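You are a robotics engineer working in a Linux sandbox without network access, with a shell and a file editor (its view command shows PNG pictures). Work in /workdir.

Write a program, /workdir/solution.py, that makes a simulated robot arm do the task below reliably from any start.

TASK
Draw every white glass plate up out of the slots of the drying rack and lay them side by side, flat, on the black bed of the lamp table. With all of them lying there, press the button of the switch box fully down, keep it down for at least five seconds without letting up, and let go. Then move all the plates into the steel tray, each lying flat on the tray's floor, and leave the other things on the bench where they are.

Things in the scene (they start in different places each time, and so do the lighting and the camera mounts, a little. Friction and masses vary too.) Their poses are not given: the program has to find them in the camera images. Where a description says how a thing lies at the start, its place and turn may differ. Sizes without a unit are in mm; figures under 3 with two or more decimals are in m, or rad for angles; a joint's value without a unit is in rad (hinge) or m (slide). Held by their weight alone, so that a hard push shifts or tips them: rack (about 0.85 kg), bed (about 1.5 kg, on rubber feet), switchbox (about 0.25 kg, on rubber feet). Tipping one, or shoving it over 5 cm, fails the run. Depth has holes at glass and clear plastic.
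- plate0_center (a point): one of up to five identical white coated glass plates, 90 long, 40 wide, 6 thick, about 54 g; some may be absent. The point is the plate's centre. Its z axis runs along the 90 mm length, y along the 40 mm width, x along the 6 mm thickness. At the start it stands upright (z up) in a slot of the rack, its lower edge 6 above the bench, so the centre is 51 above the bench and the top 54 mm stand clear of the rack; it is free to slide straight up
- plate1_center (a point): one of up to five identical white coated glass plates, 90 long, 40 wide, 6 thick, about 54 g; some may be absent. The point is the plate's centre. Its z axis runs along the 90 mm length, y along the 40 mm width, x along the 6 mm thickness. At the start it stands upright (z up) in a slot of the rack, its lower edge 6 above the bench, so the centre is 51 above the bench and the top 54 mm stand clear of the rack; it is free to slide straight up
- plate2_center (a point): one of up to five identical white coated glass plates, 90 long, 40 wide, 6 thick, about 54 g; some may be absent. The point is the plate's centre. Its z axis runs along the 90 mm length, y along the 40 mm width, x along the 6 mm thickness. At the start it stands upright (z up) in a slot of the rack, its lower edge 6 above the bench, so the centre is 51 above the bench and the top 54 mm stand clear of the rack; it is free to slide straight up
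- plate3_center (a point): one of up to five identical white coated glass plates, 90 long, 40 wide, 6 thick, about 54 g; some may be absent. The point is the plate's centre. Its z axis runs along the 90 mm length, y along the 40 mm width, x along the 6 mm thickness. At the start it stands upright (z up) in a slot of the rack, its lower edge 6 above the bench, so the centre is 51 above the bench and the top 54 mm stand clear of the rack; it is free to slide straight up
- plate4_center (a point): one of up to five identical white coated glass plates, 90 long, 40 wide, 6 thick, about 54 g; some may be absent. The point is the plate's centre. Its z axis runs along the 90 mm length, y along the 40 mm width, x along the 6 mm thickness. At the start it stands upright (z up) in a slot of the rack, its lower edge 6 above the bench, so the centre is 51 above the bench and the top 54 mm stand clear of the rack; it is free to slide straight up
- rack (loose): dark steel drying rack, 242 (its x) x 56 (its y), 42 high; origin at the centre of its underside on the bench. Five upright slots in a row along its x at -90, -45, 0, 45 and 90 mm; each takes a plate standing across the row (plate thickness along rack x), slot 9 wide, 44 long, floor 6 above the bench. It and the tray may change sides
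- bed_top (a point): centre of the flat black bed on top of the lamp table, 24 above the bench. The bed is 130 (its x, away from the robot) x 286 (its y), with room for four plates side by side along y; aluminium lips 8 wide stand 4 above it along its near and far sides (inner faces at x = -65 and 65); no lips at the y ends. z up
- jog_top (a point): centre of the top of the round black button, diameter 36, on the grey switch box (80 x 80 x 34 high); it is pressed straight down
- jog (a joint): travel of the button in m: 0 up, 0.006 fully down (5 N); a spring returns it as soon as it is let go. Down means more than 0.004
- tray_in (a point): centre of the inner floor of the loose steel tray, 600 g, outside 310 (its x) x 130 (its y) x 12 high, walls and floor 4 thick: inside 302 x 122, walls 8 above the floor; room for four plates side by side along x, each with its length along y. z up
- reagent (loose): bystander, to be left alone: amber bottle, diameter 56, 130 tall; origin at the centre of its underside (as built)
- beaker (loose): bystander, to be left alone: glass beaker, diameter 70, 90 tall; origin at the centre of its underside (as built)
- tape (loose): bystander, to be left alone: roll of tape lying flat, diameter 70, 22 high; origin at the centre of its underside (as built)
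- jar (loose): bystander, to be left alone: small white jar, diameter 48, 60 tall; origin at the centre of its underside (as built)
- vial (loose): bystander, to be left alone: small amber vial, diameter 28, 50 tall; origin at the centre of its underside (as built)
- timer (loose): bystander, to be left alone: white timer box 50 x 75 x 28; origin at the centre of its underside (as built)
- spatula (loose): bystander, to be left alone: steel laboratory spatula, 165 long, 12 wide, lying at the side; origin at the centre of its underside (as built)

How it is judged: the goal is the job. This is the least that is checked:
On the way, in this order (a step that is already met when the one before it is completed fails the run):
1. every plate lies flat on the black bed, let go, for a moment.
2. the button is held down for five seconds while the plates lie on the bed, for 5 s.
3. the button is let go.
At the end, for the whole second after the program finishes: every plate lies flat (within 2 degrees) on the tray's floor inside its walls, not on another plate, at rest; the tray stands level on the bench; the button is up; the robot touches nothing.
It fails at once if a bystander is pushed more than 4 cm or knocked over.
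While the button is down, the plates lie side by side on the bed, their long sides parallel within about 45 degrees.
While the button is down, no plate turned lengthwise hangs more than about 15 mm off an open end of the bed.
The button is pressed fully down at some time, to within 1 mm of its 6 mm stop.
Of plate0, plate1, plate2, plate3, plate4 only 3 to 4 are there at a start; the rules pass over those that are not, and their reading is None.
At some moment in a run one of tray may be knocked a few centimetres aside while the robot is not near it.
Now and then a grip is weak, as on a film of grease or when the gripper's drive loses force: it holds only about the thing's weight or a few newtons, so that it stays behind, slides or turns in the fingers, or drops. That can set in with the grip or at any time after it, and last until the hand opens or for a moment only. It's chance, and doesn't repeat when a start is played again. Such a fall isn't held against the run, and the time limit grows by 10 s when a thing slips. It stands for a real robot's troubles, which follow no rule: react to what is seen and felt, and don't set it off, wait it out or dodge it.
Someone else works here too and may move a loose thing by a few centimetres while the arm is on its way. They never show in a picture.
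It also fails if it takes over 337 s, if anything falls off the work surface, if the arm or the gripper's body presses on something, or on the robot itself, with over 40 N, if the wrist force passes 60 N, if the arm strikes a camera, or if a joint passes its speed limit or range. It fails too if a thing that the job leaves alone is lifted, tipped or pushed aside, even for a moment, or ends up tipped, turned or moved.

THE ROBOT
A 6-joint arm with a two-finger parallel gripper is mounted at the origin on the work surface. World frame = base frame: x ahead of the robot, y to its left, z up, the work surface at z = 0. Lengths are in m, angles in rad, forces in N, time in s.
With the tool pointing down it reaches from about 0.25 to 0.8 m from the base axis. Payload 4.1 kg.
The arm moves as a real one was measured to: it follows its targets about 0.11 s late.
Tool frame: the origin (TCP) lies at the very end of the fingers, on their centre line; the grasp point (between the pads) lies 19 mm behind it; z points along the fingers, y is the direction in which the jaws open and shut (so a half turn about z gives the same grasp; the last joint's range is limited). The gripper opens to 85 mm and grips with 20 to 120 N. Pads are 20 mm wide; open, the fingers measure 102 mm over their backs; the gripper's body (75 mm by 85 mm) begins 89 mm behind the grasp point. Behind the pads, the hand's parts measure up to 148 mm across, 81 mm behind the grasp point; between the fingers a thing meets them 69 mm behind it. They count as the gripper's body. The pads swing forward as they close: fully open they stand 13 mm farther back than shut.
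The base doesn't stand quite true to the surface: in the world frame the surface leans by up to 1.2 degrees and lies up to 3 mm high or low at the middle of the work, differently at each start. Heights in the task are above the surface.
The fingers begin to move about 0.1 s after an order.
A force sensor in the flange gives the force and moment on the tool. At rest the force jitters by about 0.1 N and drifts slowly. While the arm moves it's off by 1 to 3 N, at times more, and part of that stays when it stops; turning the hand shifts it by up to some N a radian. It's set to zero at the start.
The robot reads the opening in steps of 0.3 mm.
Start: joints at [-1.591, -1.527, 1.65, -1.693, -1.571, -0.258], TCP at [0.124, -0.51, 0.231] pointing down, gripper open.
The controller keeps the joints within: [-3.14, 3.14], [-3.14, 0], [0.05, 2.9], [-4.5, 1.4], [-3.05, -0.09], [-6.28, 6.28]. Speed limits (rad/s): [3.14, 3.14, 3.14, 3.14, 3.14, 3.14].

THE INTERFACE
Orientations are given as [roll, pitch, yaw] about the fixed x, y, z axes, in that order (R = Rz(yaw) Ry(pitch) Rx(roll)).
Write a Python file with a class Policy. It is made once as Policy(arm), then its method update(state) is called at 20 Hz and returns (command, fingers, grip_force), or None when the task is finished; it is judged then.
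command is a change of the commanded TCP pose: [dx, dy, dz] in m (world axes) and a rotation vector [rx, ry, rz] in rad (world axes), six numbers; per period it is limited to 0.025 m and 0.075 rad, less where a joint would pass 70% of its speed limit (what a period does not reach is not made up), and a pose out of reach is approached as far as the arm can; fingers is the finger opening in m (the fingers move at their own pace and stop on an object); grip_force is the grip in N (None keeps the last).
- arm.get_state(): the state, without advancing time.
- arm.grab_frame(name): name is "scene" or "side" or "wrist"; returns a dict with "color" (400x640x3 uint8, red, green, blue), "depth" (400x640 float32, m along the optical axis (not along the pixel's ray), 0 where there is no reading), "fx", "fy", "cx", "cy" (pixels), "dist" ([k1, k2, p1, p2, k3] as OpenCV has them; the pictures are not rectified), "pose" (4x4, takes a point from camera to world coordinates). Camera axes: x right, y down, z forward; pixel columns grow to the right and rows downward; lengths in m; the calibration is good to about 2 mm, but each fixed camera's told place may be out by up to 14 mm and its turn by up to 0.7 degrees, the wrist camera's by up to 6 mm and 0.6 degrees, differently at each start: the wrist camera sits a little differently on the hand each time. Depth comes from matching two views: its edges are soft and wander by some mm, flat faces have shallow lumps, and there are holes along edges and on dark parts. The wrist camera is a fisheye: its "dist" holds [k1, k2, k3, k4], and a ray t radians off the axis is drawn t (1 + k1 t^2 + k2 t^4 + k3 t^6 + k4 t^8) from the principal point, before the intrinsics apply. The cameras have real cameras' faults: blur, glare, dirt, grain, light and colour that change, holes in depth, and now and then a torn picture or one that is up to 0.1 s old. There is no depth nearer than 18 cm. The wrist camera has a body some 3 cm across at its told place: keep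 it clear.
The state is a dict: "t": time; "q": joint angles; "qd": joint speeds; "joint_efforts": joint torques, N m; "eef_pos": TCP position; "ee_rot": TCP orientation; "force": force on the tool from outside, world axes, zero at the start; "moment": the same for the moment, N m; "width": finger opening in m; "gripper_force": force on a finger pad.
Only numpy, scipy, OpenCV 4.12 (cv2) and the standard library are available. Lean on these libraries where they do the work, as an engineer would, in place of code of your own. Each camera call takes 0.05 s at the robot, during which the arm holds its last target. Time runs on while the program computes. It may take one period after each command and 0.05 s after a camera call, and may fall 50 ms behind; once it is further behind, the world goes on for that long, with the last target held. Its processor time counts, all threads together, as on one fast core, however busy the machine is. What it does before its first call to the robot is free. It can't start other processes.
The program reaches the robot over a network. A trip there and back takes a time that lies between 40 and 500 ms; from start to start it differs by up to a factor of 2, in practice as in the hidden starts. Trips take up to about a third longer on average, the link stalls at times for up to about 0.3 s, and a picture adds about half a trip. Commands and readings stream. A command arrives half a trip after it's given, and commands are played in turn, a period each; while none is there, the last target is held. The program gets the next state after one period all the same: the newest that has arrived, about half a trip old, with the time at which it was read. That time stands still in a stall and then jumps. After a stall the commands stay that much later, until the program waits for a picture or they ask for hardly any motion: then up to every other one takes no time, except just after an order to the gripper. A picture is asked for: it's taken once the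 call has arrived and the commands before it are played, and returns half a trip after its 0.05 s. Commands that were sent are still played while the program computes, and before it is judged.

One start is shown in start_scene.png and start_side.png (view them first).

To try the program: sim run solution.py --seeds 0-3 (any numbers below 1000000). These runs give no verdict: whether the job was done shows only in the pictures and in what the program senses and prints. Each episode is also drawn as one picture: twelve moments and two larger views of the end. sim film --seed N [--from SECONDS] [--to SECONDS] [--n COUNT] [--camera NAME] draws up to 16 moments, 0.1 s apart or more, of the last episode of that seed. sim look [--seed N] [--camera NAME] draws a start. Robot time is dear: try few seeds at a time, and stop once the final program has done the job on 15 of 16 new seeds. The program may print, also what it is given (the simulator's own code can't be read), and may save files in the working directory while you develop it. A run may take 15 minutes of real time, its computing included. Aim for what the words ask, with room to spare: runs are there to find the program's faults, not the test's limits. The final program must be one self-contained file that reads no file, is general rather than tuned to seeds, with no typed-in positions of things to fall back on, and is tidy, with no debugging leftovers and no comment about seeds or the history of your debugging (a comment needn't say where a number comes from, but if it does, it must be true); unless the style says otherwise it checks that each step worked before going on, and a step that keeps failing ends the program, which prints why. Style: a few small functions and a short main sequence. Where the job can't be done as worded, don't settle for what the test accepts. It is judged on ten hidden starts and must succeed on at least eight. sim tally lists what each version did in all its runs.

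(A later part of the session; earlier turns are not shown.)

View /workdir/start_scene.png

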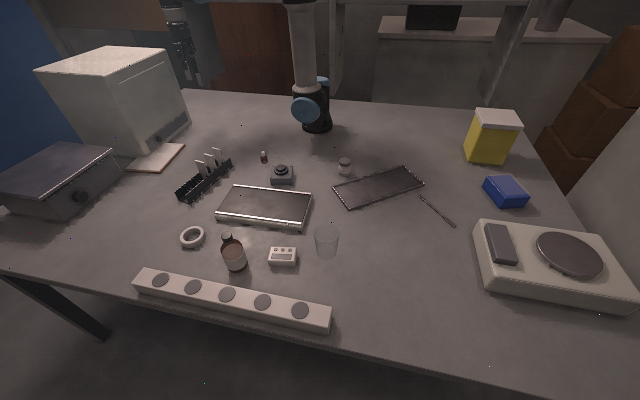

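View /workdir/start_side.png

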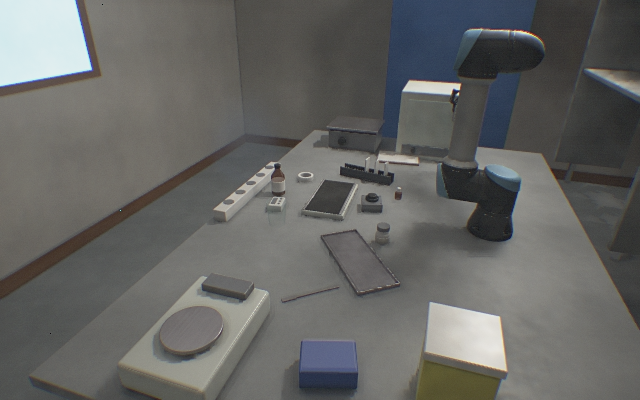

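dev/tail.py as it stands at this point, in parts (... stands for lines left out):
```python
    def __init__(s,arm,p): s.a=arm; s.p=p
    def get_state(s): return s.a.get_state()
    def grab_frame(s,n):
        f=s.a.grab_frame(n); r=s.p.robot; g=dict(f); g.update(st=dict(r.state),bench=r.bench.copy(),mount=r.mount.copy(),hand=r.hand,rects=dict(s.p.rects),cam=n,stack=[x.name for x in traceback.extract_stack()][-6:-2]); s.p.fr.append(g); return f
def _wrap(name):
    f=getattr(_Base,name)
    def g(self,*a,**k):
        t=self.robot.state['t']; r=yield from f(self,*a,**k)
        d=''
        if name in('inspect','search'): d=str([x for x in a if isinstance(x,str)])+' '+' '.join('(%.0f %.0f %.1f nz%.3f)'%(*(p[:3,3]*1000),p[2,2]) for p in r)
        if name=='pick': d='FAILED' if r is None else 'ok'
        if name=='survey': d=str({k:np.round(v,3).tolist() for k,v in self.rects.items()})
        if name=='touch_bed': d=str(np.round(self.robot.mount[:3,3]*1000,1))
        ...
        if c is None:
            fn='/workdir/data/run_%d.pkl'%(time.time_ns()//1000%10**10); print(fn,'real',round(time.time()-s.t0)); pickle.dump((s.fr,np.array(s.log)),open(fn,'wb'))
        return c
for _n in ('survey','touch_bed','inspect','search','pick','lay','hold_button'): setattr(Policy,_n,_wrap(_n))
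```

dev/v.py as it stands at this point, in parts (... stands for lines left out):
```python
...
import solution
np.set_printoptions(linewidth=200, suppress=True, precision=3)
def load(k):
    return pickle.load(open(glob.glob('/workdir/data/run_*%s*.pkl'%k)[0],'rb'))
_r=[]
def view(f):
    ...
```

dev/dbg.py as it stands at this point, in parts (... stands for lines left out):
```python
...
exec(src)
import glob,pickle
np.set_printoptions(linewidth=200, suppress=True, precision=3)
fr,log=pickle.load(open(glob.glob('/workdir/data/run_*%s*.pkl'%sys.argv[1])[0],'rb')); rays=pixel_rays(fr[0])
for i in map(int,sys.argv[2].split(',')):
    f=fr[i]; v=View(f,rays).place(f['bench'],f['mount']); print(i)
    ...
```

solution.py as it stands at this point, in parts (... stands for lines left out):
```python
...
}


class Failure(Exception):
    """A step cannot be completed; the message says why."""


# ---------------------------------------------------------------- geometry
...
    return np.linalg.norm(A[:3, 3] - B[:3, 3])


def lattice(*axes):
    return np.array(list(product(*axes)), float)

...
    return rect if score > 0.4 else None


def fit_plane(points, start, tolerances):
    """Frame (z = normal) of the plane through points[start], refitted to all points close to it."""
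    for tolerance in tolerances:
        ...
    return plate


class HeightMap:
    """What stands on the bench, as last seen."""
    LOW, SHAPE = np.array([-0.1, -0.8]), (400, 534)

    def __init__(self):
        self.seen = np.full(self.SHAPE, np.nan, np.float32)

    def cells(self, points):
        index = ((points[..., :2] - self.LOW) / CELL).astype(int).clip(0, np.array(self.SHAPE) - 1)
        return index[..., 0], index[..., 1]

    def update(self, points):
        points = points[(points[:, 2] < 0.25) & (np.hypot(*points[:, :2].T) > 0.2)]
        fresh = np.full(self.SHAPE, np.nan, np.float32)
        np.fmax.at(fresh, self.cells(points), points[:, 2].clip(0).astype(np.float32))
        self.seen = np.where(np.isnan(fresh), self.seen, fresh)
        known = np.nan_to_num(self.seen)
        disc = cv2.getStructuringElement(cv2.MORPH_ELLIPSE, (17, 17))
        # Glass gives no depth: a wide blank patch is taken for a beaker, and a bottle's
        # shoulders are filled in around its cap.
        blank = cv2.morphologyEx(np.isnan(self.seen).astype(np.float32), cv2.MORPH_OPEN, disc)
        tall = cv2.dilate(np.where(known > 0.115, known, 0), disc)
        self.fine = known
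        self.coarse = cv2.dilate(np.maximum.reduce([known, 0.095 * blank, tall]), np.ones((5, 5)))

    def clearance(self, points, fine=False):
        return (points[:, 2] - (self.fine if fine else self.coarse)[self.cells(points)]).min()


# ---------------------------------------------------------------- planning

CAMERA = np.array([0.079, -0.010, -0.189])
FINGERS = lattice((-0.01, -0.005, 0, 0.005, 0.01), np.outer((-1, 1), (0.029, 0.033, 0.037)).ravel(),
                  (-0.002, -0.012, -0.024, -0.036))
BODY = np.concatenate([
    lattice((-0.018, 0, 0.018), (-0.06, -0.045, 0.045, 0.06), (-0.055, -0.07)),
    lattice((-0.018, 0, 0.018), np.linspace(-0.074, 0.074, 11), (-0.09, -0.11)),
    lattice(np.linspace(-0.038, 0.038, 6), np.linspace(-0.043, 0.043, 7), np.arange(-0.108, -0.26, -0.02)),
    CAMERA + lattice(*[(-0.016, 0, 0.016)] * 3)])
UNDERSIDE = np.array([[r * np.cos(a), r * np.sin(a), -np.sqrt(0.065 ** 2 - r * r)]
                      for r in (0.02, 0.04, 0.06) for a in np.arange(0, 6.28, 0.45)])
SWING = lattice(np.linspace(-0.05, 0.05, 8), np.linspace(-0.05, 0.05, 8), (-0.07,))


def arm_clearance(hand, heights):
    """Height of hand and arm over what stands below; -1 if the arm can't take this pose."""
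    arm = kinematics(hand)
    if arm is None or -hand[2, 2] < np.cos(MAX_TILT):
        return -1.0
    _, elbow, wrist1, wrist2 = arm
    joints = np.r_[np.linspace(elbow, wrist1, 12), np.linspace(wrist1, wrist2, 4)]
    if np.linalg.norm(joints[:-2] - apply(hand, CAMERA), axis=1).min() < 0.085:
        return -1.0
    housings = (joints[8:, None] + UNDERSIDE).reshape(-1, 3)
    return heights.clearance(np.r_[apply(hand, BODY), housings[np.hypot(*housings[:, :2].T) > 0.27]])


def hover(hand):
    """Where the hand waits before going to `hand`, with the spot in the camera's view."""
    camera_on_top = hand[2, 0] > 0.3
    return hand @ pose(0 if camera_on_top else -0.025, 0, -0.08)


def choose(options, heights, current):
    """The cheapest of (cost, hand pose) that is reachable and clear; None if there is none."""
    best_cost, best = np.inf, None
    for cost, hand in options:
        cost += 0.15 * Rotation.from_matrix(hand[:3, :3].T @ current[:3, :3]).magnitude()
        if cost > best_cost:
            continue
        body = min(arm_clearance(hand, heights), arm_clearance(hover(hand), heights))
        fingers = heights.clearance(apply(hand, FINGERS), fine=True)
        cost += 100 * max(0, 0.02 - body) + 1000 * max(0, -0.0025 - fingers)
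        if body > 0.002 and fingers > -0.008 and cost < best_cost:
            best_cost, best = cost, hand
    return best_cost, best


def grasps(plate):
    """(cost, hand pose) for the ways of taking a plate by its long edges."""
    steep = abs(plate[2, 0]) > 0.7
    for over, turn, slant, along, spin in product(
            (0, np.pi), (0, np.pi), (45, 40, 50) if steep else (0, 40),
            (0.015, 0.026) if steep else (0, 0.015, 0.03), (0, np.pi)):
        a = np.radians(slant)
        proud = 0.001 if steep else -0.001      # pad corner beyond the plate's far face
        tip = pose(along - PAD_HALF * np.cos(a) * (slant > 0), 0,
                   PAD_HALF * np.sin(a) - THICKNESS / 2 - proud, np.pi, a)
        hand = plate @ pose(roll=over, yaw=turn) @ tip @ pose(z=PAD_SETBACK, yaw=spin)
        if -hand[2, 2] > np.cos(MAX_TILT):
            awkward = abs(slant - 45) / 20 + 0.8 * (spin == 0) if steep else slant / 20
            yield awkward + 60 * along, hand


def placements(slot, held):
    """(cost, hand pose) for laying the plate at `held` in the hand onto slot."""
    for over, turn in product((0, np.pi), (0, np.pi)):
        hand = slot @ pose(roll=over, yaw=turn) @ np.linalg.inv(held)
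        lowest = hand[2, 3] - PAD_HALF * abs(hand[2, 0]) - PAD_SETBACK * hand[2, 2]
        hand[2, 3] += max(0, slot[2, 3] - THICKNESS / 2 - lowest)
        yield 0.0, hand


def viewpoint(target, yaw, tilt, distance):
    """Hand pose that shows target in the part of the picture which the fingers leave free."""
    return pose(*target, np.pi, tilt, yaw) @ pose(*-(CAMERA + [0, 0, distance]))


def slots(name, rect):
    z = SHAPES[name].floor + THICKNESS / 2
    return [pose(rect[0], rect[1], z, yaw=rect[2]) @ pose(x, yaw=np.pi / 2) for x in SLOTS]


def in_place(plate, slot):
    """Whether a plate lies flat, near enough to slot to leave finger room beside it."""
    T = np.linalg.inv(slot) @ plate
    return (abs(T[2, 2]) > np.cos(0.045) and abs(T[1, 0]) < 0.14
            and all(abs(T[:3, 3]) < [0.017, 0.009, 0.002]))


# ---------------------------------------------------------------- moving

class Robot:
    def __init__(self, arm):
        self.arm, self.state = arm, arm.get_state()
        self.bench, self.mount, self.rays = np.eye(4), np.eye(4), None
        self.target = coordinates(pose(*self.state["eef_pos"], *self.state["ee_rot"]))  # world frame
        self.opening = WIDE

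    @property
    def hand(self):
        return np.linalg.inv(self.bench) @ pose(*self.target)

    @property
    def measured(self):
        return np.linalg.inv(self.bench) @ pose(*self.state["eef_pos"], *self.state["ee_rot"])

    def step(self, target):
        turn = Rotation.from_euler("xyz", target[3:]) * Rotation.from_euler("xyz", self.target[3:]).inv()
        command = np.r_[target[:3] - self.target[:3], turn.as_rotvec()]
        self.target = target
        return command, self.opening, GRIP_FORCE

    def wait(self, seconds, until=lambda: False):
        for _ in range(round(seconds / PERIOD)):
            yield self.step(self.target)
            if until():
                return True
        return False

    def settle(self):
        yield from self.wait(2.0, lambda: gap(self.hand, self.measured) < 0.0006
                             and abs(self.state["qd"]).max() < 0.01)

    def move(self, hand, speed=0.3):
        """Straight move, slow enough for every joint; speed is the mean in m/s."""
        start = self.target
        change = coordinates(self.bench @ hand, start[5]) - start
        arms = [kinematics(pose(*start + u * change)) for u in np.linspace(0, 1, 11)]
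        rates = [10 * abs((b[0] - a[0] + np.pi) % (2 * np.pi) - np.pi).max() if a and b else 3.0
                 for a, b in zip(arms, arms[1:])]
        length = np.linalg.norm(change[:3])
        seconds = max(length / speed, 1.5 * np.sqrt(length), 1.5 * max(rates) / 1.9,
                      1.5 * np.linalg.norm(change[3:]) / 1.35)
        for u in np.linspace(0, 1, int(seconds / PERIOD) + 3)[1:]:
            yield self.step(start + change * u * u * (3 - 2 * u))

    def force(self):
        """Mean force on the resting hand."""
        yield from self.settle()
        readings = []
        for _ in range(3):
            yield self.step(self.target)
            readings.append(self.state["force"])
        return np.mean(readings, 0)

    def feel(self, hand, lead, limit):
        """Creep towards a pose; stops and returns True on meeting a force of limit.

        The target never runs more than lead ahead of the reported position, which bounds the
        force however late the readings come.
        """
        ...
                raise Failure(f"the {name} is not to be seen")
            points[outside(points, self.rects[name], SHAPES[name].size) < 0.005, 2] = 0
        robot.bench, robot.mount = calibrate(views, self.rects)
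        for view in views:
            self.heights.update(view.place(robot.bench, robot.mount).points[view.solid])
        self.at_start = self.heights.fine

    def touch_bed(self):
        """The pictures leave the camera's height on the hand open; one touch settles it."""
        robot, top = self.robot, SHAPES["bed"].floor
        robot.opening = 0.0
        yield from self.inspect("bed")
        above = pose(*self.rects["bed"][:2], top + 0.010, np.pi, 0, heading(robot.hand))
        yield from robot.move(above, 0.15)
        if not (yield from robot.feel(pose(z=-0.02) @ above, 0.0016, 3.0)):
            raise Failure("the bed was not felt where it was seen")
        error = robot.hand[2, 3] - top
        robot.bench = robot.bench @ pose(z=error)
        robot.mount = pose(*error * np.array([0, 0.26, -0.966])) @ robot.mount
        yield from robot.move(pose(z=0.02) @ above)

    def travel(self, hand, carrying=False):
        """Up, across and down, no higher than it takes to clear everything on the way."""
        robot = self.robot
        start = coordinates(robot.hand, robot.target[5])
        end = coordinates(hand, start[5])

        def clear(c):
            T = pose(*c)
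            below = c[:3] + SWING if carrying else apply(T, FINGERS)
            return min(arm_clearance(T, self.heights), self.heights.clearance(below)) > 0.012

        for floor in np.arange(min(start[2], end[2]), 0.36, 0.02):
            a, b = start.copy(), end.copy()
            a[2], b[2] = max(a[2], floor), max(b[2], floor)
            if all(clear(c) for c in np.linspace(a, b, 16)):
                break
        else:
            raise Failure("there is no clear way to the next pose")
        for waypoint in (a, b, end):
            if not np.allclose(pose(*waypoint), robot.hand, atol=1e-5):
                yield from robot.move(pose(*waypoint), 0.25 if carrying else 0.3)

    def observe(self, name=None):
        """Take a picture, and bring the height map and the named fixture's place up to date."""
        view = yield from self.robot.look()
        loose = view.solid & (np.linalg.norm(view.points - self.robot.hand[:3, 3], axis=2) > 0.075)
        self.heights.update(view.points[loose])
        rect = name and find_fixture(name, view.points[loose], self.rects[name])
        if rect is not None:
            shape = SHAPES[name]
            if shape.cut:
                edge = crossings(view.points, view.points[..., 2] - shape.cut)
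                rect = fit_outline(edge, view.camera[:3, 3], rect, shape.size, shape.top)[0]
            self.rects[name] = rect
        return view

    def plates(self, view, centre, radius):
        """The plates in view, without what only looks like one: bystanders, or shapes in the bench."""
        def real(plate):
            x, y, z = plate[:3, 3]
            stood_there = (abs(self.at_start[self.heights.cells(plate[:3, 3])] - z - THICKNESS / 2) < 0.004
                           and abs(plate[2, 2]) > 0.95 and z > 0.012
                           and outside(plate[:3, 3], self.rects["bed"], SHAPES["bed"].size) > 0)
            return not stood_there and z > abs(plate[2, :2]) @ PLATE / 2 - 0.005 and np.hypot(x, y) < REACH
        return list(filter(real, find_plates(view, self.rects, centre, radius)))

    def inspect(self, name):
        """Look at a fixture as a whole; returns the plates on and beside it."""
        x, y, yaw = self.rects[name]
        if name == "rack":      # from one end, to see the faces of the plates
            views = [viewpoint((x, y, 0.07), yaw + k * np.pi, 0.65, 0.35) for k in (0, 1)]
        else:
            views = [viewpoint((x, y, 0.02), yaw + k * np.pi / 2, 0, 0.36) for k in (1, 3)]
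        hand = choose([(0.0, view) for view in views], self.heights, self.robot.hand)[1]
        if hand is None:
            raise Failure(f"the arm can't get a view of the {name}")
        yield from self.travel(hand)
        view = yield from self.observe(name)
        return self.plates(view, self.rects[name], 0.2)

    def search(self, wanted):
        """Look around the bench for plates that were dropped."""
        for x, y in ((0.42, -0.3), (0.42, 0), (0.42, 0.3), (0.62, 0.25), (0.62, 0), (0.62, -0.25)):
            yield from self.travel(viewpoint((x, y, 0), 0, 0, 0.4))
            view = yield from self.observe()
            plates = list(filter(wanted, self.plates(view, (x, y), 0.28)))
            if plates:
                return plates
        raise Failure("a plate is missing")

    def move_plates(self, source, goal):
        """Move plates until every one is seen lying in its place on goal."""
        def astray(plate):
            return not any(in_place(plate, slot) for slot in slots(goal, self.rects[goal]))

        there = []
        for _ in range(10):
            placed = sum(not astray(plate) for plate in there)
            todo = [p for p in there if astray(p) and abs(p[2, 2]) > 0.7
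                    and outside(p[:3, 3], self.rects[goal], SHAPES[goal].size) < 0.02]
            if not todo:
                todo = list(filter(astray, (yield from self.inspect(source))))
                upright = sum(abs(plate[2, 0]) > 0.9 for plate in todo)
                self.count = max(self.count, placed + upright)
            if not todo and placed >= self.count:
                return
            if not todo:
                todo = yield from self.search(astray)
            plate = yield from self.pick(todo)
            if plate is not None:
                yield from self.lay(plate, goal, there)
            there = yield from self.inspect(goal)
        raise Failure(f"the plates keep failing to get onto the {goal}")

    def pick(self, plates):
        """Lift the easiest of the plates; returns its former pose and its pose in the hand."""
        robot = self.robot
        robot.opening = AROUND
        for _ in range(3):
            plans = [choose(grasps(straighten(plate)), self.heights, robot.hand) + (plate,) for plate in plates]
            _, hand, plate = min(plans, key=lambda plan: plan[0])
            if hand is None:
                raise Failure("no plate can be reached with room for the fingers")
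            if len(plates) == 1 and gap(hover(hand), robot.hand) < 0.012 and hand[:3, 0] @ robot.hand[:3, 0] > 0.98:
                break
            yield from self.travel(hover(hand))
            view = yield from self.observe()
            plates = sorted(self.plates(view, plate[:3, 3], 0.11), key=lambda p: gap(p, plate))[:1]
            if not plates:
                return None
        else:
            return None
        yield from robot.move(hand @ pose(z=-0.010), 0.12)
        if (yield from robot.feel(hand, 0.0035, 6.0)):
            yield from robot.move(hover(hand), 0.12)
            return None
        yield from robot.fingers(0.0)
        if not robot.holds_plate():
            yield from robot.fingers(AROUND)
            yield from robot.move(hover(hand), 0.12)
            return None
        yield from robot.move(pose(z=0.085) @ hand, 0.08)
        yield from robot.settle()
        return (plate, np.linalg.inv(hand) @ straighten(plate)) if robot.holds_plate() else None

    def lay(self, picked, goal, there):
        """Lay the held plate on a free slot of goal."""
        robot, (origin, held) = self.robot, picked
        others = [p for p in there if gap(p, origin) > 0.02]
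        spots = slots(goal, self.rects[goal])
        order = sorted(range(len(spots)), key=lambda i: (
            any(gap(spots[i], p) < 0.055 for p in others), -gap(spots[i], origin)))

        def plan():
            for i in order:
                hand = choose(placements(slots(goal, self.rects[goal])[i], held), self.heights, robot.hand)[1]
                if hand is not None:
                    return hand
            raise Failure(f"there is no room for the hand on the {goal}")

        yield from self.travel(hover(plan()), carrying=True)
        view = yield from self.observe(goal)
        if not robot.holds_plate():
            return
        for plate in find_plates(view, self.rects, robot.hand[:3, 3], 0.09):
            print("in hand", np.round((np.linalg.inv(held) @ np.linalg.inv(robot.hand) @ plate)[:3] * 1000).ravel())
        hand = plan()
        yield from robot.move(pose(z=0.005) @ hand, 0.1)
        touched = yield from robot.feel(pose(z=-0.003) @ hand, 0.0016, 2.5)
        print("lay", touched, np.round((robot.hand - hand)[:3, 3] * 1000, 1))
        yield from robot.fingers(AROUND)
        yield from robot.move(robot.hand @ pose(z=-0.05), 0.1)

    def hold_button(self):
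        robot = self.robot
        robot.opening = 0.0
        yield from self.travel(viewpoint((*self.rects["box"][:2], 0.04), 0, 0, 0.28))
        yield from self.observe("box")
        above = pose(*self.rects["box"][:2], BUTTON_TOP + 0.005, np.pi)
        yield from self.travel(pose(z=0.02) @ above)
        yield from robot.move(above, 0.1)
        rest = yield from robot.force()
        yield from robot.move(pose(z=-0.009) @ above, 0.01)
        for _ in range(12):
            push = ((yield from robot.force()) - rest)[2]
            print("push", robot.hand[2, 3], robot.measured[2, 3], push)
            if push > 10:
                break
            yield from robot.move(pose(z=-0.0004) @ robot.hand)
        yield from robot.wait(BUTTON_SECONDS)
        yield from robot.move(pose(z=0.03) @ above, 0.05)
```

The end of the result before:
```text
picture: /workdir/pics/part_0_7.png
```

View /workdir/pics/part_0_7.png

```bash
cd /workdir; python3 - <<'E'
import sys; sys.path.insert(0,'/workdir/dev')
from v import *
fr,log=load('5042'); o=[]
for n in (0,1,2,3,4,18):
    H=heights(fr,n); m=cv2.applyColorMap(np.clip(np.nan_to_num(H.seen)/.15*255,0,255).astype('u1'),cv2.COLORMAP_TURBO); m[np.isnan(H.seen)]=255; o.append(m[70:360])
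cv2.imwrite('pics/v2.png',np.vstack([np.hstack(o[:3]),np.hstack(o[3:])]))
E
```

View /workdir/pics/v2.png

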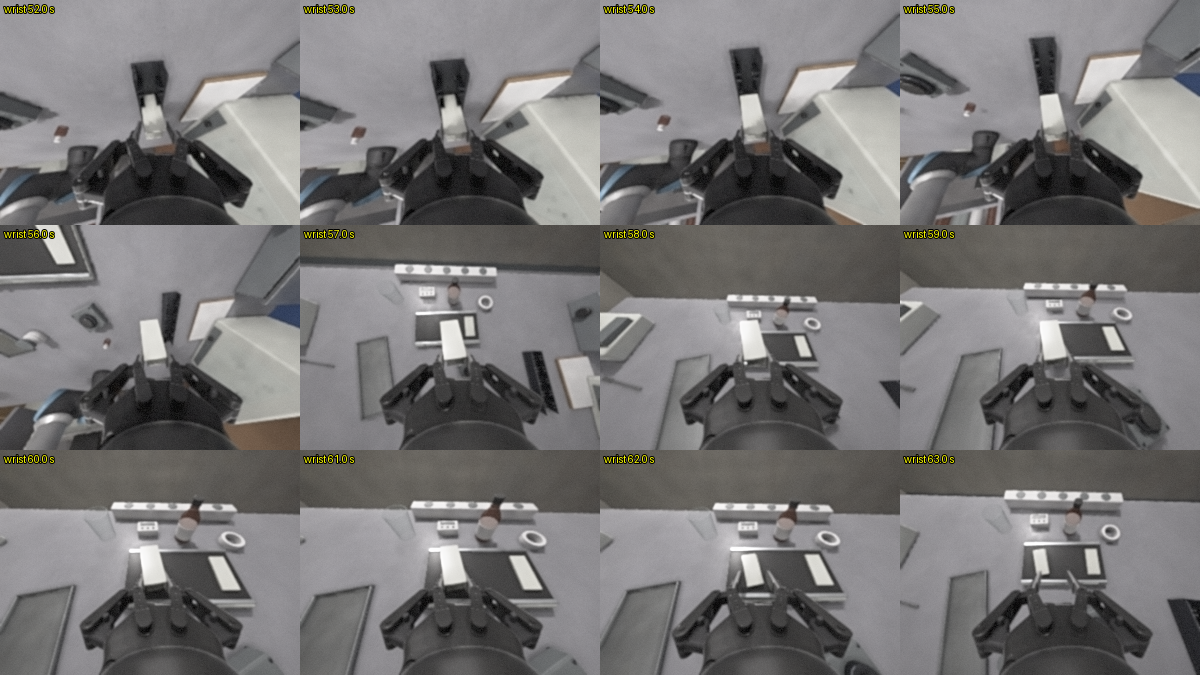

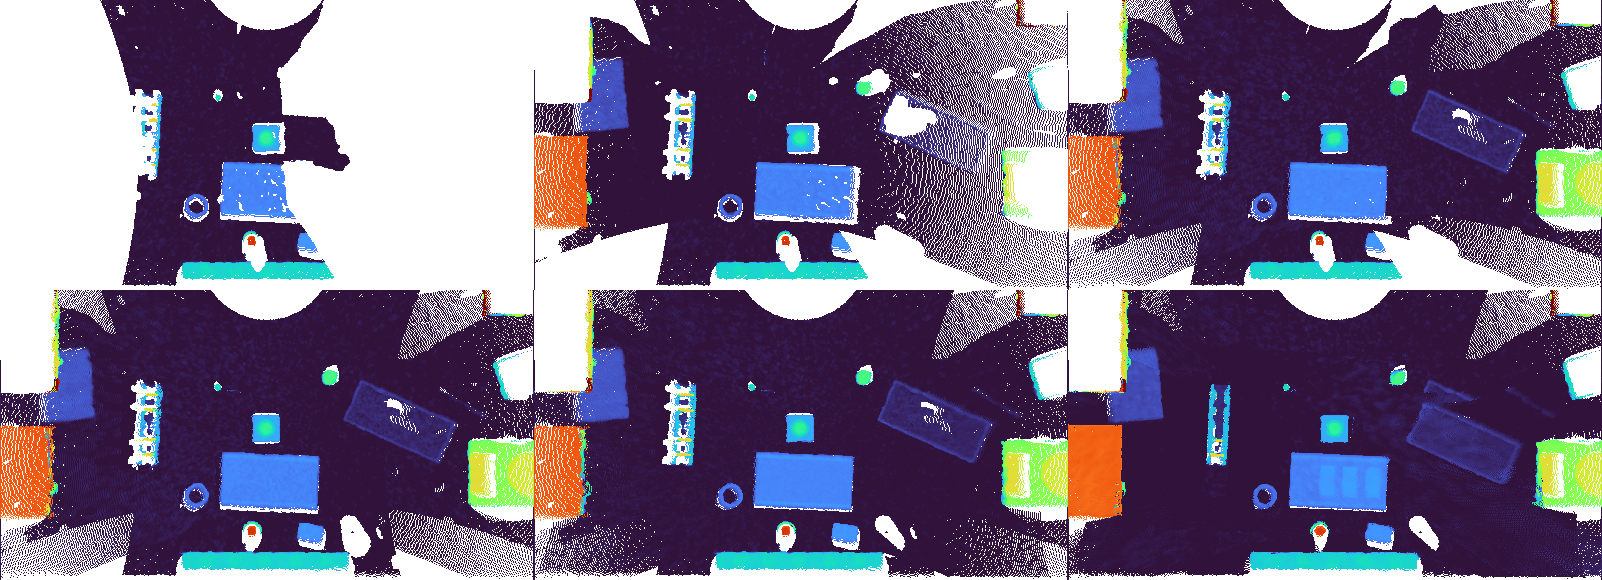

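```bash
cd /workdir; python3 - <<'E'
s=open('solution.py').read()
a=s.index("class HeightMap"); b=s.index("# ---------------------------------------------------------------- moving")
s=s[:a]+'''class HeightMap:
    """What stands on the bench, as last seen; NaN where nothing was ever seen."""
    LOW, SHAPE, TALL = np.array([-0.1, -0.8]), (400, 534), 0.115
    XY = LOW + CELL * (np.moveaxis(np.indices(SHAPE), 0, -1) + 0.5)

    def __init__(self, seen=None):
        self.seen = np.full(self.SHAPE, np.nan, np.float32) if seen is None else seen
        self.fine = np.nan_to_num(self.seen)
        # Glass gives no depth: a wide blank patch is taken for a beaker, and a bottle's
        # shoulders are filled in around its cap.
        disc = cv2.getStructuringElement(cv2.MORPH_ELLIPSE, (13, 13))
        glass = 0.095 * cv2.morphologyEx(np.isnan(self.seen).astype(np.uint8), cv2.MORPH_OPEN, disc)
        tall = np.where(self.fine > self.TALL, self.fine, glass).astype(np.float32)
        self.coarse = cv2.dilate(np.maximum(self.fine, cv2.dilate(tall, disc)), np.ones((5, 5)))

    def cells(self, points):
        index = ((points[..., :2] - self.LOW) / CELL).astype(int).clip(0, np.array(self.SHAPE) - 1)
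        return index[..., 0], index[..., 1]

    def updated(self, points):
        points = points[(points[:, 2] < 0.25) & (np.hypot(*points[:, :2].T) > 0.2)]
        fresh = np.full(self.SHAPE, np.nan, np.float32)
        np.fmax.at(fresh, self.cells(points), points[:, 2].clip(0).astype(np.float32))
        wall = (self.fine > self.TALL) & (fresh > 0.06)     # often only its lower part is in view
        return HeightMap(np.where(np.isnan(fresh) | wall, np.fmax(self.seen, fresh), fresh))

    def filled(self, rect, size, height):
        """With the blanks in a rectangle set to height."""
        blank = np.isnan(self.seen) & (outside(self.XY, rect, size) < 0.01)
        return HeightMap(np.where(blank, np.float32(height), self.seen))

    def without(self, plate):
        """With a plate taken away, and the blur around it."""
        ends = apply(plate, lattice((-0.045, 0.045), (-0.02, 0.02), (-0.003, 0.003)))
        centre, size, angle = cv2.minAreaRect(ends[:, :2].astype(np.float32))
        blur = 0.012 if is_steep(plate) else 0.004
        under = outside(self.XY, (*centre, np.radians(angle)), size) < blur
        return HeightMap(np.where(under, np.fmin(self.seen, np.float32(ends[:, 2].min())), self.seen))

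    def clearance(self, points, fine=False):
        return (points[:, 2] - (self.fine if fine else self.coarse)[self.cells(points)]).min()


# ---------------------------------------------------------------- planning

# Sample points of the hand in the tool frame. FINGERS includes the space between their upper
# parts, where the next plate in the rack would be pinched along with the first.
CAMERA = np.array([0.079, -0.010, -0.189])
FINGERS = np.concatenate([
    lattice(np.linspace(-0.01, 0.01, 5), np.outer((-1, 1), (0.029, 0.033, 0.037)).ravel(),
            (-0.002, -0.012, -0.024, -0.036)),
    lattice((-0.015, 0, 0.015), (-0.01, 0, 0.01), np.arange(-0.04, -0.09, -0.004))])
BODY = np.concatenate([
    lattice((-0.018, 0, 0.018), (-0.06, -0.045, 0.045, 0.06), (-0.055, -0.07)),
    lattice((-0.018, 0, 0.018), np.linspace(-0.074, 0.074, 11), (-0.09, -0.11)),
    lattice(np.linspace(-0.038, 0.038, 6), np.linspace(-0.043, 0.043, 7), np.arange(-0.108, -0.28, -0.02)),
    CAMERA + lattice(*[(-0.016, 0, 0.016)] * 3)])
# World-aligned: the underside of a joint's housing, and the room that a held plate may swing in.
HOUSING = np.array([[r * np.cos(a), r * np.sin(a), -np.sqrt(0.065 ** 2 - r * r)]
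                    for r in (0.02, 0.04, 0.06) for a in np.arange(0, 2 * np.pi, 0.45)])
SWING = lattice(np.linspace(-0.05, 0.05, 8), np.linspace(-0.05, 0.05, 8), (-0.078,))


def arm_clearance(hand, heights):
    """Height of hand and arm over what stands below; -1 if the arm can't take this pose."""
    arm = kinematics(hand)
    if arm is None or -hand[2, 2] < np.cos(MAX_TILT):
        return -1.0
    _, elbow, wrist1, wrist2 = arm
    links = np.r_[np.linspace(elbow, wrist1, 12), np.linspace(wrist1, wrist2, 4)]
    if np.linalg.norm(links[:-2] - apply(hand, CAMERA), axis=1).min() < 0.085:
        return -1.0
    housings = (links[8:, None] + HOUSING).reshape(-1, 3)
    housings = housings[np.hypot(*housings[:, :2].T) > 0.24]
    return heights.clearance(np.r_[apply(hand, BODY), housings])


def hover(hand):
    """Where the hand waits before going to `hand`, with the spot in the camera's view."""
    camera_on_top = hand[2, 0] > 0.3
    return hand @ pose(0 if camera_on_top else -0.025, 0, -0.08)


def choose(options, heights, current):
    """The cheapest of the Options that is reachable and clear, with its full cost; or None."""
    best = None
    for option in sorted(options, key=lambda option: option.cost):
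        hand = option.hand
        cost = option.cost + 0.15 * Rotation.from_matrix(hand[:3, :3].T @ current[:3, :3]).magnitude()
        if best and cost > best.cost:
            continue
        body = min(arm_clearance(hand, heights), arm_clearance(hover(hand), heights))
        fingers = heights.clearance(apply(hand, FINGERS), fine=True)
        cost += 100 * max(0, 0.02 - body) + 1000 * max(0, -0.0025 - fingers)
        if body > 0.002 and fingers > -0.008 and (not best or cost < best.cost):
            best = option._replace(cost=cost)
    return best


def grasps(plate):
    """Options for taking a plate by its long edges; detail is the plate."""
    steep = is_steep(plate)
    for over, turn, slant, along, spin in product(
            (0, np.pi), (0, np.pi), (45, 40, 50) if steep else (0, 20, 40),
            (0.015, 0.026) if steep else (0, 0.015, 0.03), (0, np.pi)):
        a = np.radians(slant)
        proud = 0.001 if steep else -0.001      # pad corner beyond the plate's far face
        tip = pose(along - PAD_HALF * np.cos(a) * (slant > 0), 0,
                   PAD_HALF * np.sin(a) - THICKNESS / 2 - proud, np.pi, a)
        hand = plate @ pose(roll=over, yaw=turn) @ tip @ pose(z=PAD_SETBACK, yaw=spin)
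        if -hand[2, 2] > np.cos(MAX_TILT):
            camera_on_top = hand[2, 0] > 0.3
            yield Option(abs(slant - 45 * steep) / 20 + 0.8 * camera_on_top + 60 * along, hand, plate)


def placements(slot, held):
    """Options for laying the plate at `held` in the hand on slot; detail is the way down.

    If the plate has turned too far in the fingers, its low end is set down first and the hand
    follows an arc about that end, which turns the plate back.
    """
    grip = np.linalg.inv(held)[0, 3]
    for back, over, turn in product(np.arange(-6, 7) * 0.2, (0, np.pi), (0, np.pi)):
        stages = [held @ pose(grip) @ pose(pitch=a) @ pose(-grip)
                  for a in np.linspace(0, back, round(abs(back) / 0.2) + 1)]
        hand = slot @ pose(roll=over, yaw=turn) @ np.linalg.inv(stages[-1])
        if -hand[2, 2] < np.cos(MAX_TILT):
            continue
        lowest = hand[2, 3] - PAD_HALF * abs(hand[2, 0]) - PAD_SETBACK * hand[2, 2]
        hand[2, 3] += max(0, slot[2, 3] - THICKNESS / 2 - lowest)
        end = np.array([-np.sign((hand @ held)[2, 0]) * PLATE[0] / 2, 0, 0])
        way = [pose(*apply(hand @ stages[-1], end) - apply(hand @ stage, end)) @ hand for stage in stages]
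        yield Option(5 * abs(back), hand, way)


def route(start, hand, heights, carrying):
    """Waypoints up, across and down, no higher than it takes to clear everything on the way."""
    def clear(c):
        T = pose(*c)
        below = c[:3] + SWING if carrying else apply(T, FINGERS)
        return min(arm_clearance(T, heights), heights.clearance(below)) > 0.012

    end = coordinates(hand, start[5])
    for upright, floor in product((False, True), np.arange(min(start[2], end[2]), 0.37, 0.02)):
        a, b = start.copy(), end.copy()
        a[2], b[2] = max(a[2], floor), max(b[2], floor)
        across = [a, np.r_[(a + b)[:3] / 2, np.pi, 0, (a + b)[5] / 2], b] if upright else [a, b]
        if all(clear(c) for p, q in zip(across, across[1:]) for c in np.linspace(p, q, 16)):
            return [pose(*c) for c in across + [end]]
    raise Failure("there is no clear way to the next pose")


def viewpoint(target, yaw, tilt, distance):
    """Hand pose that shows target in the part of the picture which the fingers leave free."""
    return pose(*target, np.pi, tilt, yaw) @ pose(*-(CAMERA + [0, 0, distance]))


def viewpoints(name, rect):
    """Options for seeing a whole fixture: the rack from either end, the others from above."""
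    x, y, yaw = rect
    if name == "rack":
        return [Option(abs(aside), viewpoint((x, y, 0.07), yaw + turn + aside, 0.65, 0.35), None)
                for turn, aside in product((0, np.pi), (0, -0.5, 0.5))]
    return [Option(10 * abs(aside), viewpoint((x, y, 0.02), yaw + turn, 0, 0.36) @ pose(y=aside), None)
            for turn, aside in product((-np.pi / 2, np.pi / 2), (0, -0.09, 0.09))]


def slots(name, rect):
    z = SHAPES[name].floor + THICKNESS / 2
    return [pose(rect[0], rect[1], z, yaw=rect[2]) @ pose(x, yaw=np.pi / 2) for x in SLOTS]


def in_place(plate, slot):
    """Whether a plate lies flat, near enough to slot to leave finger room beside it."""
    T = np.linalg.inv(slot) @ plate
    return (abs(T[2, 2]) > np.cos(0.045) and abs(T[1, 0]) < 0.14
            and all(abs(T[:3, 3]) < [0.017, 0.009, 0.0025]))


'''+s[b:]
s=s.replace('''def lattice(''','''def is_steep(plate):
    return abs(plate[2, 0]) > 0.7


def lattice(''')
s=s.replace('''

class Failure''','''Option = namedtuple("Option", "cost hand detail")


class Failure''')
a=s.index("        for view in views:\n            self.heights.update"); 
s=s[:a]+'''        for view in views:
            self.heights = self.heights.updated(view.place(robot.bench, robot.mount).points[view.solid])
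        for name, shape in SHAPES.items():
            self.heights = self.heights.filled(self.rects[name], shape.size, shape.floor or shape.top)
        self.at_start = self.heights

    def touch_bed(self):
        """The pictures leave the camera's height on the hand open; one touch settles it."""
        robot, top = self.robot, SHAPES["bed"].floor
        robot.opening = 0.0
        yield from self.inspect("bed", 0)
        above = pose(*self.rects["bed"][:2], top + 0.009, np.pi, 0, heading(robot.hand))
        yield from robot.move(above, 0.15)
        touched = yield from robot.feel(pose(z=-0.018) @ above, 0.0016, 3.0)
        error = robot.hand[2, 3] - top + 0.0003     # the pads give a little
        yield from robot.move(pose(z=0.02) @ above)
        if not touched or abs(error) > 0.008:
            raise Failure("the bed was not felt where it was seen")
        robot.bench = robot.bench @ pose(z=error)
        robot.mount = pose(*error * robot.mount_up) @ robot.mount

    def travel(self, hand):
        robot = self.robot
        start = coordinates(robot.hand, robot.target[5])
        for waypoint in route(start, hand, self.heights, robot.holds_plate()):
            if not np.allclose(waypoint, robot.hand, atol=1e-5):
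                yield from robot.move(waypoint)

    def observe(self, name=None):
        """Take a picture, and bring the height map and the named fixture's place up to date."""
        view = yield from self.robot.look()
        own = 0.08 if self.robot.holds_plate() else 0.055
        points = view.points[view.solid & (np.linalg.norm(view.points - self.robot.hand[:3, 3], axis=2) > own)]
        self.heights = self.heights.updated(points)
        if name:
            self.rects[name] = track_fixture(name, self.rects[name], view, points)
        return view

    def plates(self, view, centre, radius):
        """The plates in view, without the one in the hand and what only looks like one."""
        def real(plate):
            x, y, z = plate[:3, 3]
            bystander = (abs(self.at_start.clearance(plate[None, :3, 3], fine=True) + THICKNESS / 2) < 0.004
                         and abs(plate[2, 2]) > 0.95 and z > 0.012
                         and outside(plate[:3, 3], self.rects["bed"], SHAPES["bed"].size) > 0)
            above_bench = z > abs(plate[2, :2]) @ PLATE / 2 - 0.005
            return not bystander and above_bench and np.hypot(x, y) < REACH and gap(plate, self.robot.hand) > 0.06
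        return list(filter(real, find_plates(view, self.rects, centre, radius)))

    def inspect(self, name, expected):
        """The plates on and beside a fixture; looks from other sides while some are missing."""
        plates, tried = [], []
        for _ in range(3):
            fresh = [option for option in viewpoints(name, self.rects[name])
                     if all(gap(option.hand, hand) > 0.05 for hand in tried)]
            option = choose(fresh, self.heights, self.robot.hand)
            if option is None:
                break
            tried.append(option.hand)
            yield from self.travel(option.hand)
            view = yield from self.observe(name)
            seen = self.plates(view, self.rects[name], 0.2)
            plates = seen + [old for old in plates if all(gap(old, new) > 0.038 for new in seen)]
            if len(plates) >= expected:
                break
        if not tried:
            raise Failure(f"the arm can't get a view of the {name}")
        return plates

    def search(self, wanted):
        """Look around the bench for plates that were dropped."""
        spots = [(0.42, -0.3), (0.42, 0), (0.42, 0.3), (0.64, 0.25), (0.66, 0), (0.64, -0.25)]
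        while spots:
            spot = min(spots, key=lambda spot: np.hypot(*(spot - self.robot.hand[:2, 3])))
            spots.remove(spot)
            yield from self.travel(viewpoint((*spot, 0), 0, 0, 0.42))
            view = yield from self.observe()
            plates = list(filter(wanted, self.plates(view, spot, 0.28)))
            if plates:
                return plates
        raise Failure("a plate is missing")

    def move_plates(self, source, goal):
        """Move plates until every one is seen lying in its place on goal."""
        def astray(plate):
            return not any(in_place(plate, slot) for slot in slots(goal, self.rects[goal]))

        there, used = [], set()
        for _ in range(11):
            placed = sum(not astray(plate) for plate in there)
            todo = [plate for plate in there if astray(plate) and not is_steep(plate)
                    and outside(plate[:3, 3], self.rects[goal], SHAPES[goal].size) < 0.02]
            if not todo:
                todo = list(filter(astray, (yield from self.inspect(source, int(placed < self.count)))))
                self.count = max(self.count, placed + sum(map(is_steep, todo)))
            if not todo and placed >= self.count:
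                return
            grasp = yield from self.pick(todo or (yield from self.search(astray)))
            if grasp:
                others = [plate for plate in there if gap(plate, grasp.detail) > 0.02]
                placed += yield from self.lay(grasp, goal, others, used)
            there = yield from self.inspect(goal, placed)
        raise Failure(f"the plates keep failing to get onto the {goal}")

    def aim(self, plates):
        """Hover over the easiest plate and see it from there; returns the grasp, or None."""
        robot = self.robot
        for looks in range(4):
            options = [choose(grasps(straighten(plate)), self.heights.without(plate), robot.hand)
                       for plate in plates]
            grasp = min(filter(None, options), key=lambda option: option.cost, default=None)
            if grasp is None:
                raise Failure("no plate can be reached with room for the fingers")
            wait = hover(grasp.hand)
            if looks and gap(wait, robot.hand) < 0.015 and wait[:3, 0] @ robot.hand[:3, 0] > 0.98:
                return grasp
            yield from self.travel(wait)
            view = yield from self.observe()
            plates = self.plates(view, grasp.detail[:3, 3], 0.11)
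            plates = [plate for plate in plates if gap(plate, grasp.detail) < 0.06]
            if not plates:
                break
            plates = [min(plates, key=lambda plate: gap(plate, grasp.detail))]
        return None

    def pick(self, plates):
        """Lift one of the plates; returns the grasp, or None if the hand came up empty."""
        robot = self.robot
        robot.opening = AROUND
        grasp = yield from self.aim(plates)
        if grasp is None:
            return self.setback("the plate was not seen again from close by")
        yield from robot.move(grasp.hand @ pose(z=-0.010), 0.12)
        blocked = yield from robot.feel(grasp.hand, 0.003, 6.0)
        if not blocked:
            yield from robot.fingers(0.0)
        if not robot.holds_plate():
            print("WIDTH", robot.state["width"], blocked)
            yield from robot.fingers(AROUND)
            yield from robot.move(hover(grasp.hand), 0.12)
            return self.setback("the fingers did not close on the plate's edges")
        yield from robot.move(pose(z=0.085) @ grasp.hand, 0.08)
        yield from robot.settle()
        if not robot.holds_plate():
            return self.setback("the plate slipped while it was lifted")
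        self.heights = self.heights.without(grasp.detail)
        return grasp

    def lay(self, grasp, goal, others, used):
        """Lay the held plate on a free slot of goal; returns whether it was still held by then."""
        robot = self.robot
        held = np.linalg.inv(grasp.hand) @ grasp.detail

        def plan():
            spots = slots(goal, self.rects[goal])
            taken = [any(gap(spot, plate) < 0.05 for plate in others) for spot in spots]
            for i in sorted(range(len(spots)), key=lambda i: (taken[i], i in used, -gap(spots[i], grasp.detail))):
                option = choose(placements(spots[i], held), self.heights, robot.hand)
                if option:
                    return i, option.detail
            raise Failure(f"there is no room for the hand on the {goal}")

        for looks in range(4):
            slot, way = plan()
            wait = hover(way[0])
            if looks and gap(wait, robot.hand) < 0.07 and wait[:3, 0] @ robot.hand[:3, 0] > 0.9:
                break
            before = self.rects[goal]
            yield from self.travel(wait)
            view = yield from self.observe(goal)
            if not robot.holds_plate():
                return self.setback("the plate was dropped on the way")
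            for plate in find_plates(view, self.rects, robot.hand[:3, 3], 0.09):
                if gap(plate, robot.hand) < 0.055:
                    print("in hand", np.round((np.linalg.inv(held) @ np.linalg.inv(robot.hand) @ plate)[:3, 2:].T * 1000).ravel())
                    held = np.linalg.inv(robot.hand) @ plate
            if any(abs(self.rects[goal] - before) > [0.006, 0.006, 0.06]):
                others = yield from self.inspect(goal, len(others))
        yield from robot.move(pose(z=0.005) @ way[0], 0.1)
        for hand in way[:-1]:
            if (yield from robot.feel(hand, 0.003, 10.0)):
                break
        else:
            yield from robot.feel(pose(z=-0.004) @ way[-1], 0.0016, 2.5 if len(way) == 1 else 8.0)
        print("lay", len(way), np.round((robot.hand - way[-1])[:3, 3] * 1000, 1))
        yield from robot.fingers(AROUND)
        yield from robot.move(robot.hand @ pose(z=-0.05), 0.1)
        used.add(slot)
        return True

    def hold_button(self):
        """Press the button against its stop, and watch the force for as long as it is held."""
        robot = self.robot
        robot.opening = 0.0
        for _ in range(3):
            target = (*self.rects["box"][:2], BUTTON_TOP)
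            option = choose([Option(0, viewpoint(target, yaw, 0, 0.26), None) for yaw in np.arange(4) * np.pi / 2],
                            self.heights, robot.hand)
            if option is None:
                raise Failure("the arm can't get over the button")
            yield from self.travel(option.hand)
            yield from self.observe("box")
            above = pose(*self.rects["box"][:2], BUTTON_TOP + 0.004, np.pi, 0, heading(robot.hand))
            yield from robot.move(pose(z=0.02) @ above, 0.12)
            yield from robot.move(above, 0.1)
            rest = yield from robot.force()
            stopped = yield from robot.feel(pose(z=-0.015) @ above, 0.0012, 9.0)
            held = stopped and abs(BUTTON_TOP - BUTTON_TRAVEL - robot.hand[2, 3]) < 0.0025
            print("button", stopped, robot.hand[2, 3])
            if held:
                yield from robot.move(pose(z=-0.0004) @ robot.hand)
                print("push", (yield from robot.force()) - rest)
                yield from robot.wait(0.5)
                held = not (yield from robot.wait(BUTTON_SECONDS, lambda: (robot.state["force"] - rest)[2] < 5))
                print("push", (yield from robot.force()) - rest, robot.measured[2, 3])
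            yield from robot.move(pose(z=0.03) @ above, 0.05)
            if held:
                return
            self.setback("the button was not held against its stop")
        raise Failure("the button can't be held down")

    def setback(self, what):
        print(f"At {self.robot.state['t']:.0f} s {what}; trying again.")
        return False
'''
s=s.replace("        robot.mount = pose(*error * robot.mount_up) @ robot.mount","        robot.mount = pose(*error * up) @ robot.mount")
s=s.replace('''        yield from self.inspect("bed", 0)
''','''        yield from self.travel(choose(viewpoints("bed", self.rects["bed"]), self.heights, robot.hand).hand)
        up = (yield from self.observe("bed")).camera[2, :3]     # in the camera's axes
''')
s=s.replace('''def fit_plane(''','''def track_fixture(name, rect, view, points):
    """A fixture's (x, y, yaw) in a new view, or the former one if too little of it shows."""
    shape, eye = SHAPES[name], view.camera[:3, 3]
    bare = points[abs(points[:, 2]) < 0.0022]
    over = bare + (eye - bare) * [shape.top / eye[2], shape.top / eye[2], 0]    # rays that pass its top
    found = find_fixture(name, np.r_[points, over], rect)
    if found is None or shape.cut is None:
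        return rect if found is None else found
    edge = crossings(view.points, view.points[..., 2] - shape.cut)
    return fit_outline(edge, eye, found, shape.size, shape.top)[0]


def fit_plane(''')
open('solution.py','w').write(s)

s=open('dev/tail.py').read()
s=s.replace("s.p.fr.append(g)","g['color']=cv2.imencode('.jpg',f['color'],[1,92])[1]; g['depth']=(np.minimum(f['depth'],3)*2e4).astype('u2'); s.p.fr.append(g)")
s=s.replace("d='FAILED' if r is None else 'ok'","d='FAILED' if not r else 'ok %s w%.1f'%(np.round(coordinates(r.hand),2),self.robot.state['width']*1e3)")
s=s.replace("+' '+' '.join(","+str(np.round(self.rects.get(a[0],0) if isinstance(a[0],str) else 0,3))+' '+' '.join(")
s=s.replace("'hold_button')","'hold_button')")
open('dev/tail.py','w').write(s)
s=open('dev/v.py').read()
s=s.replace("    return pickle.load(open(glob.glob('/workdir/data/run_*%s*.pkl'%k)[0],'rb'))","""    fr,log=pickle.load(open(glob.glob('/workdir/data/run_*%s*.pkl'%k)[0],'rb'))
    for f in fr:
        if f['color'].ndim<3: f['color']=cv2.imdecode(f['color'],1); f['depth']=f['depth'].astype('f4')/2e4
    return fr,log""").replace("H.update(","H=H.updated(")
open('dev/v.py','w').write(s)
s=open('dev/dbg.py').read()
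s=s.replace("fr,log=pickle.load(open(glob.glob('/workdir/data/run_*%s*.pkl'%sys.argv[1])[0],'rb'))","from v import load; fr,log=load(sys.argv[1])")
open('dev/dbg.py','w').write(s)
E
rm data/run_7151672750.pkl
cat > dev/fuzz.py <<'E'
import sys; sys.path.insert(0,'/workdir/dev')
from v import *
rng=np.random.default_rng(int(sys.argv[1])); U=rng.uniform; bad=0
for it in range(int(sys.argv[2])):
    sg=rng.choice([-1,1]); rack=np.array([U(.39,.6),U(.15,.42) if sg>0 else U(-.42,-.25),U(-.6,.6)]); bed=np.array([U(.57,.71),U(-.1,.08),np.pi/2+U(-.15,.15)])
    tray=np.array([U(.37,.6),-sg*U(.2,.42),U(0,np.pi)]); box=np.array([U(.42,.54),U(-.18,.15),0])
    if np.hypot(*rack[:2])>.68 or np.hypot(*tray[:2])>.71: continue
    seen=np.zeros(HeightMap.SHAPE,'f4'); XY=HeightMap.XY
    for r,sz,h in((bed,(.29,.16),.024),(tray,(.31,.13),.004),(rack,(.242,.056),.042),(box,(.06,.06),.056),((bed[0]+.14,U(-.15,0),0),(.02,.02),.13),((U(.72,.82),U(.15,.25),0),(.07,.07),.095),((.34,.14,0),(.048,.048),.06)): seen[outside(XY,r,sz)<0]=h
    pl=[pose(*rack[:2],.051,yaw=rack[2])@pose(x,pitch=-np.pi/2) for x in rng.choice([-.09,-.045,0,.045,.09],4,replace=False)]
    for p in pl: seen[outside(XY,(*p[:2,3],rack[2]),(.008,.042))<0]=.096
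    H=HeightMap(seen); cur=viewpoint((*bed[:2],.02),0,0,.36); step=''; top=0
    def go(h,c=False):
        global cur,top
        w=route(coordinates(cur),h,H,c); top=max(top,w[0][2,3]) if c else top; cur=h
    try:
        for k in range(4):
            step='view rack'; go(choose(viewpoints('rack',rack),H,cur).hand)
            step='grasp'; g=min(filter(None,[choose(grasps(p),H.without(p),cur) for p in pl]),key=lambda o:o.cost); go(hover(g.hand)); pl=[p for p in pl if p is not g.detail]; H=H.without(g.detail)
            cur=pose(z=.085)@g.hand; step='lift'; assert kinematics(cur)
            step='place'; o=choose(placements(slots('bed',bed)[k],np.linalg.inv(g.hand)@g.detail),H,cur); 
            if len(o.detail)>1: print('arc',len(o.detail),bed)
            go(hover(o.hand),True)
            step='view bed'; go(choose(viewpoints('bed',bed),H,cur).hand)
        for k in range(4):
            p=slots('bed',bed)[k]; step='grasp2'; g=choose(grasps(p),H,cur); go(hover(g.hand)); cur=pose(z=.085)@g.hand
            step='place2'; o=choose(placements(slots('tray',tray)[k],np.linalg.inv(g.hand)@g.detail),H,cur); go(hover(o.hand),True)
            step='view tray'; go(choose(viewpoints('tray',tray),H,cur).hand)
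    except Exception as e: print(it,step,k,repr(e)[:60],rack,bed,tray,[p[:2,3] for p in pl])
print('end')
E
time (for i in 1 2 3 4; do OMP_NUM_THREADS=1 python3 dev/fuzz.py $i 25 & done; wait)
```

```text
7 place 3 AttributeError("'NoneType' object has no attribute 'detail'" [ 0.537  0.185 -0.149] [0.629 0.02  1.558] [ 0.505 -0.385  2.282] []
arc 3 [0.599 0.063 1.426]
arc 3 [0.599 0.063 1.426]
arc 2 [0.599 0.063 1.426]
11 place 2 Failure('there is no clear way to the next pose') [ 0.45   0.352 -0.069] [0.599 0.063 1.426] [ 0.44  -0.42   0.824] [array([0.495, 0.349])]
arc 3 [0.664 0.003 1.468]
14 place2 0 AttributeError("'NoneType' object has no attribute 'hand'") [ 0.591 -0.258  0.356] [0.664 0.052 1.702] [0.375 0.226 1.132] []
arc 2 [ 0.687 -0.09   1.536]
end
arc 2 [0.634 0.02  1.692]
6 place 1 Failure('there is no clear way to the next pose') [ 0.552  0.167 -0.378] [0.634 0.02  1.692] [ 0.569 -0.375  0.166] [array([0.594, 0.151]), array([0.552, 0.167])]
arc 2 [0.587 0.046 1.627]
arc 2 [0.587 0.046 1.627]
18 place 3 AttributeError("'NoneType' object has no attribute 'detail'" [ 0.506 -0.312 -0.016] [0.703 0.04  1.46 ] [0.557 0.402 2.566] []
arc 2 [0.621 0.06  1.519]
arc 3 [ 0.588 -0.067  1.655]
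arc 2 [ 0.588 -0.067  1.655]
arc 2 [ 0.588 -0.067  1.655]
21 place 0 AttributeError("'NoneType' object has no attribute 'detail'" [ 0.547 -0.27   0.505] [ 0.606 -0.071  1.69 ] [0.417 0.249 2.53 ] [array([ 0.626, -0.227]), array([ 0.508, -0.292]), array([ 0.547, -0.27 ])]
end
9 place 0 AttributeError("'NoneType' object has no attribute 'detail'" [ 0.551 -0.261  0.046] [ 0.571 -0.088  1.546] [0.565 0.252 2.102] [array([ 0.596, -0.259]), array([ 0.551, -0.261]), array([ 0.506, -0.263])]
11 place 1 Failure('there is no clear way to the next pose') [ 0.519  0.362 -0.024] [ 0.574 -0.003  1.678] [ 0.517 -0.342  1.228] [array([0.519, 0.362]), array([0.564, 0.361])]
arc 3 [0.589 0.012 1.689]
arc 2 [0.589 0.012 1.689]
arc 2 [ 0.591 -0.063  1.635]
arc 2 [ 0.591 -0.063  1.635]
arc 2 [ 0.591 -0.063  1.635]
end
6 place2 0 AttributeError("'NoneType' object has no attribute 'hand'") [ 0.536 -0.365  0.306] [ 0.641 -0.032  1.643] [0.412 0.263 0.917] []
arc 2 [0.589 0.006 1.688]
arc 2 [0.589 0.006 1.688]
arc 2 [ 0.629 -0.075  1.689]
arc 2 [0.597 0.063 1.581]
arc 2 [0.597 0.063 1.581]
arc 2 [0.597 0.063 1.581]
16 place 2 Failure('there is no clear way to the next pose') [ 0.442  0.164 -0.209] [0.597 0.063 1.581] [ 0.538 -0.404  2.484] [array([0.398, 0.173])]
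arc 3 [0.599 0.077 1.562]
arc 3 [0.599 0.077 1.562]
20 place 3 AttributeError("'NoneType' object has no attribute 'detail'" [0.547 0.234 0.235] [0.698 0.033 1.601] [ 0.529 -0.396  0.079] []
22 place2 3 AttributeError("'NoneType' object has no attribute 'hand'") [ 0.445  0.169 -0.585] [0.691 0.054 1.644] [ 0.552 -0.261  1.831] []
end

real	0m45.888s
user	2m27.777s
sys	0m6.838s
```

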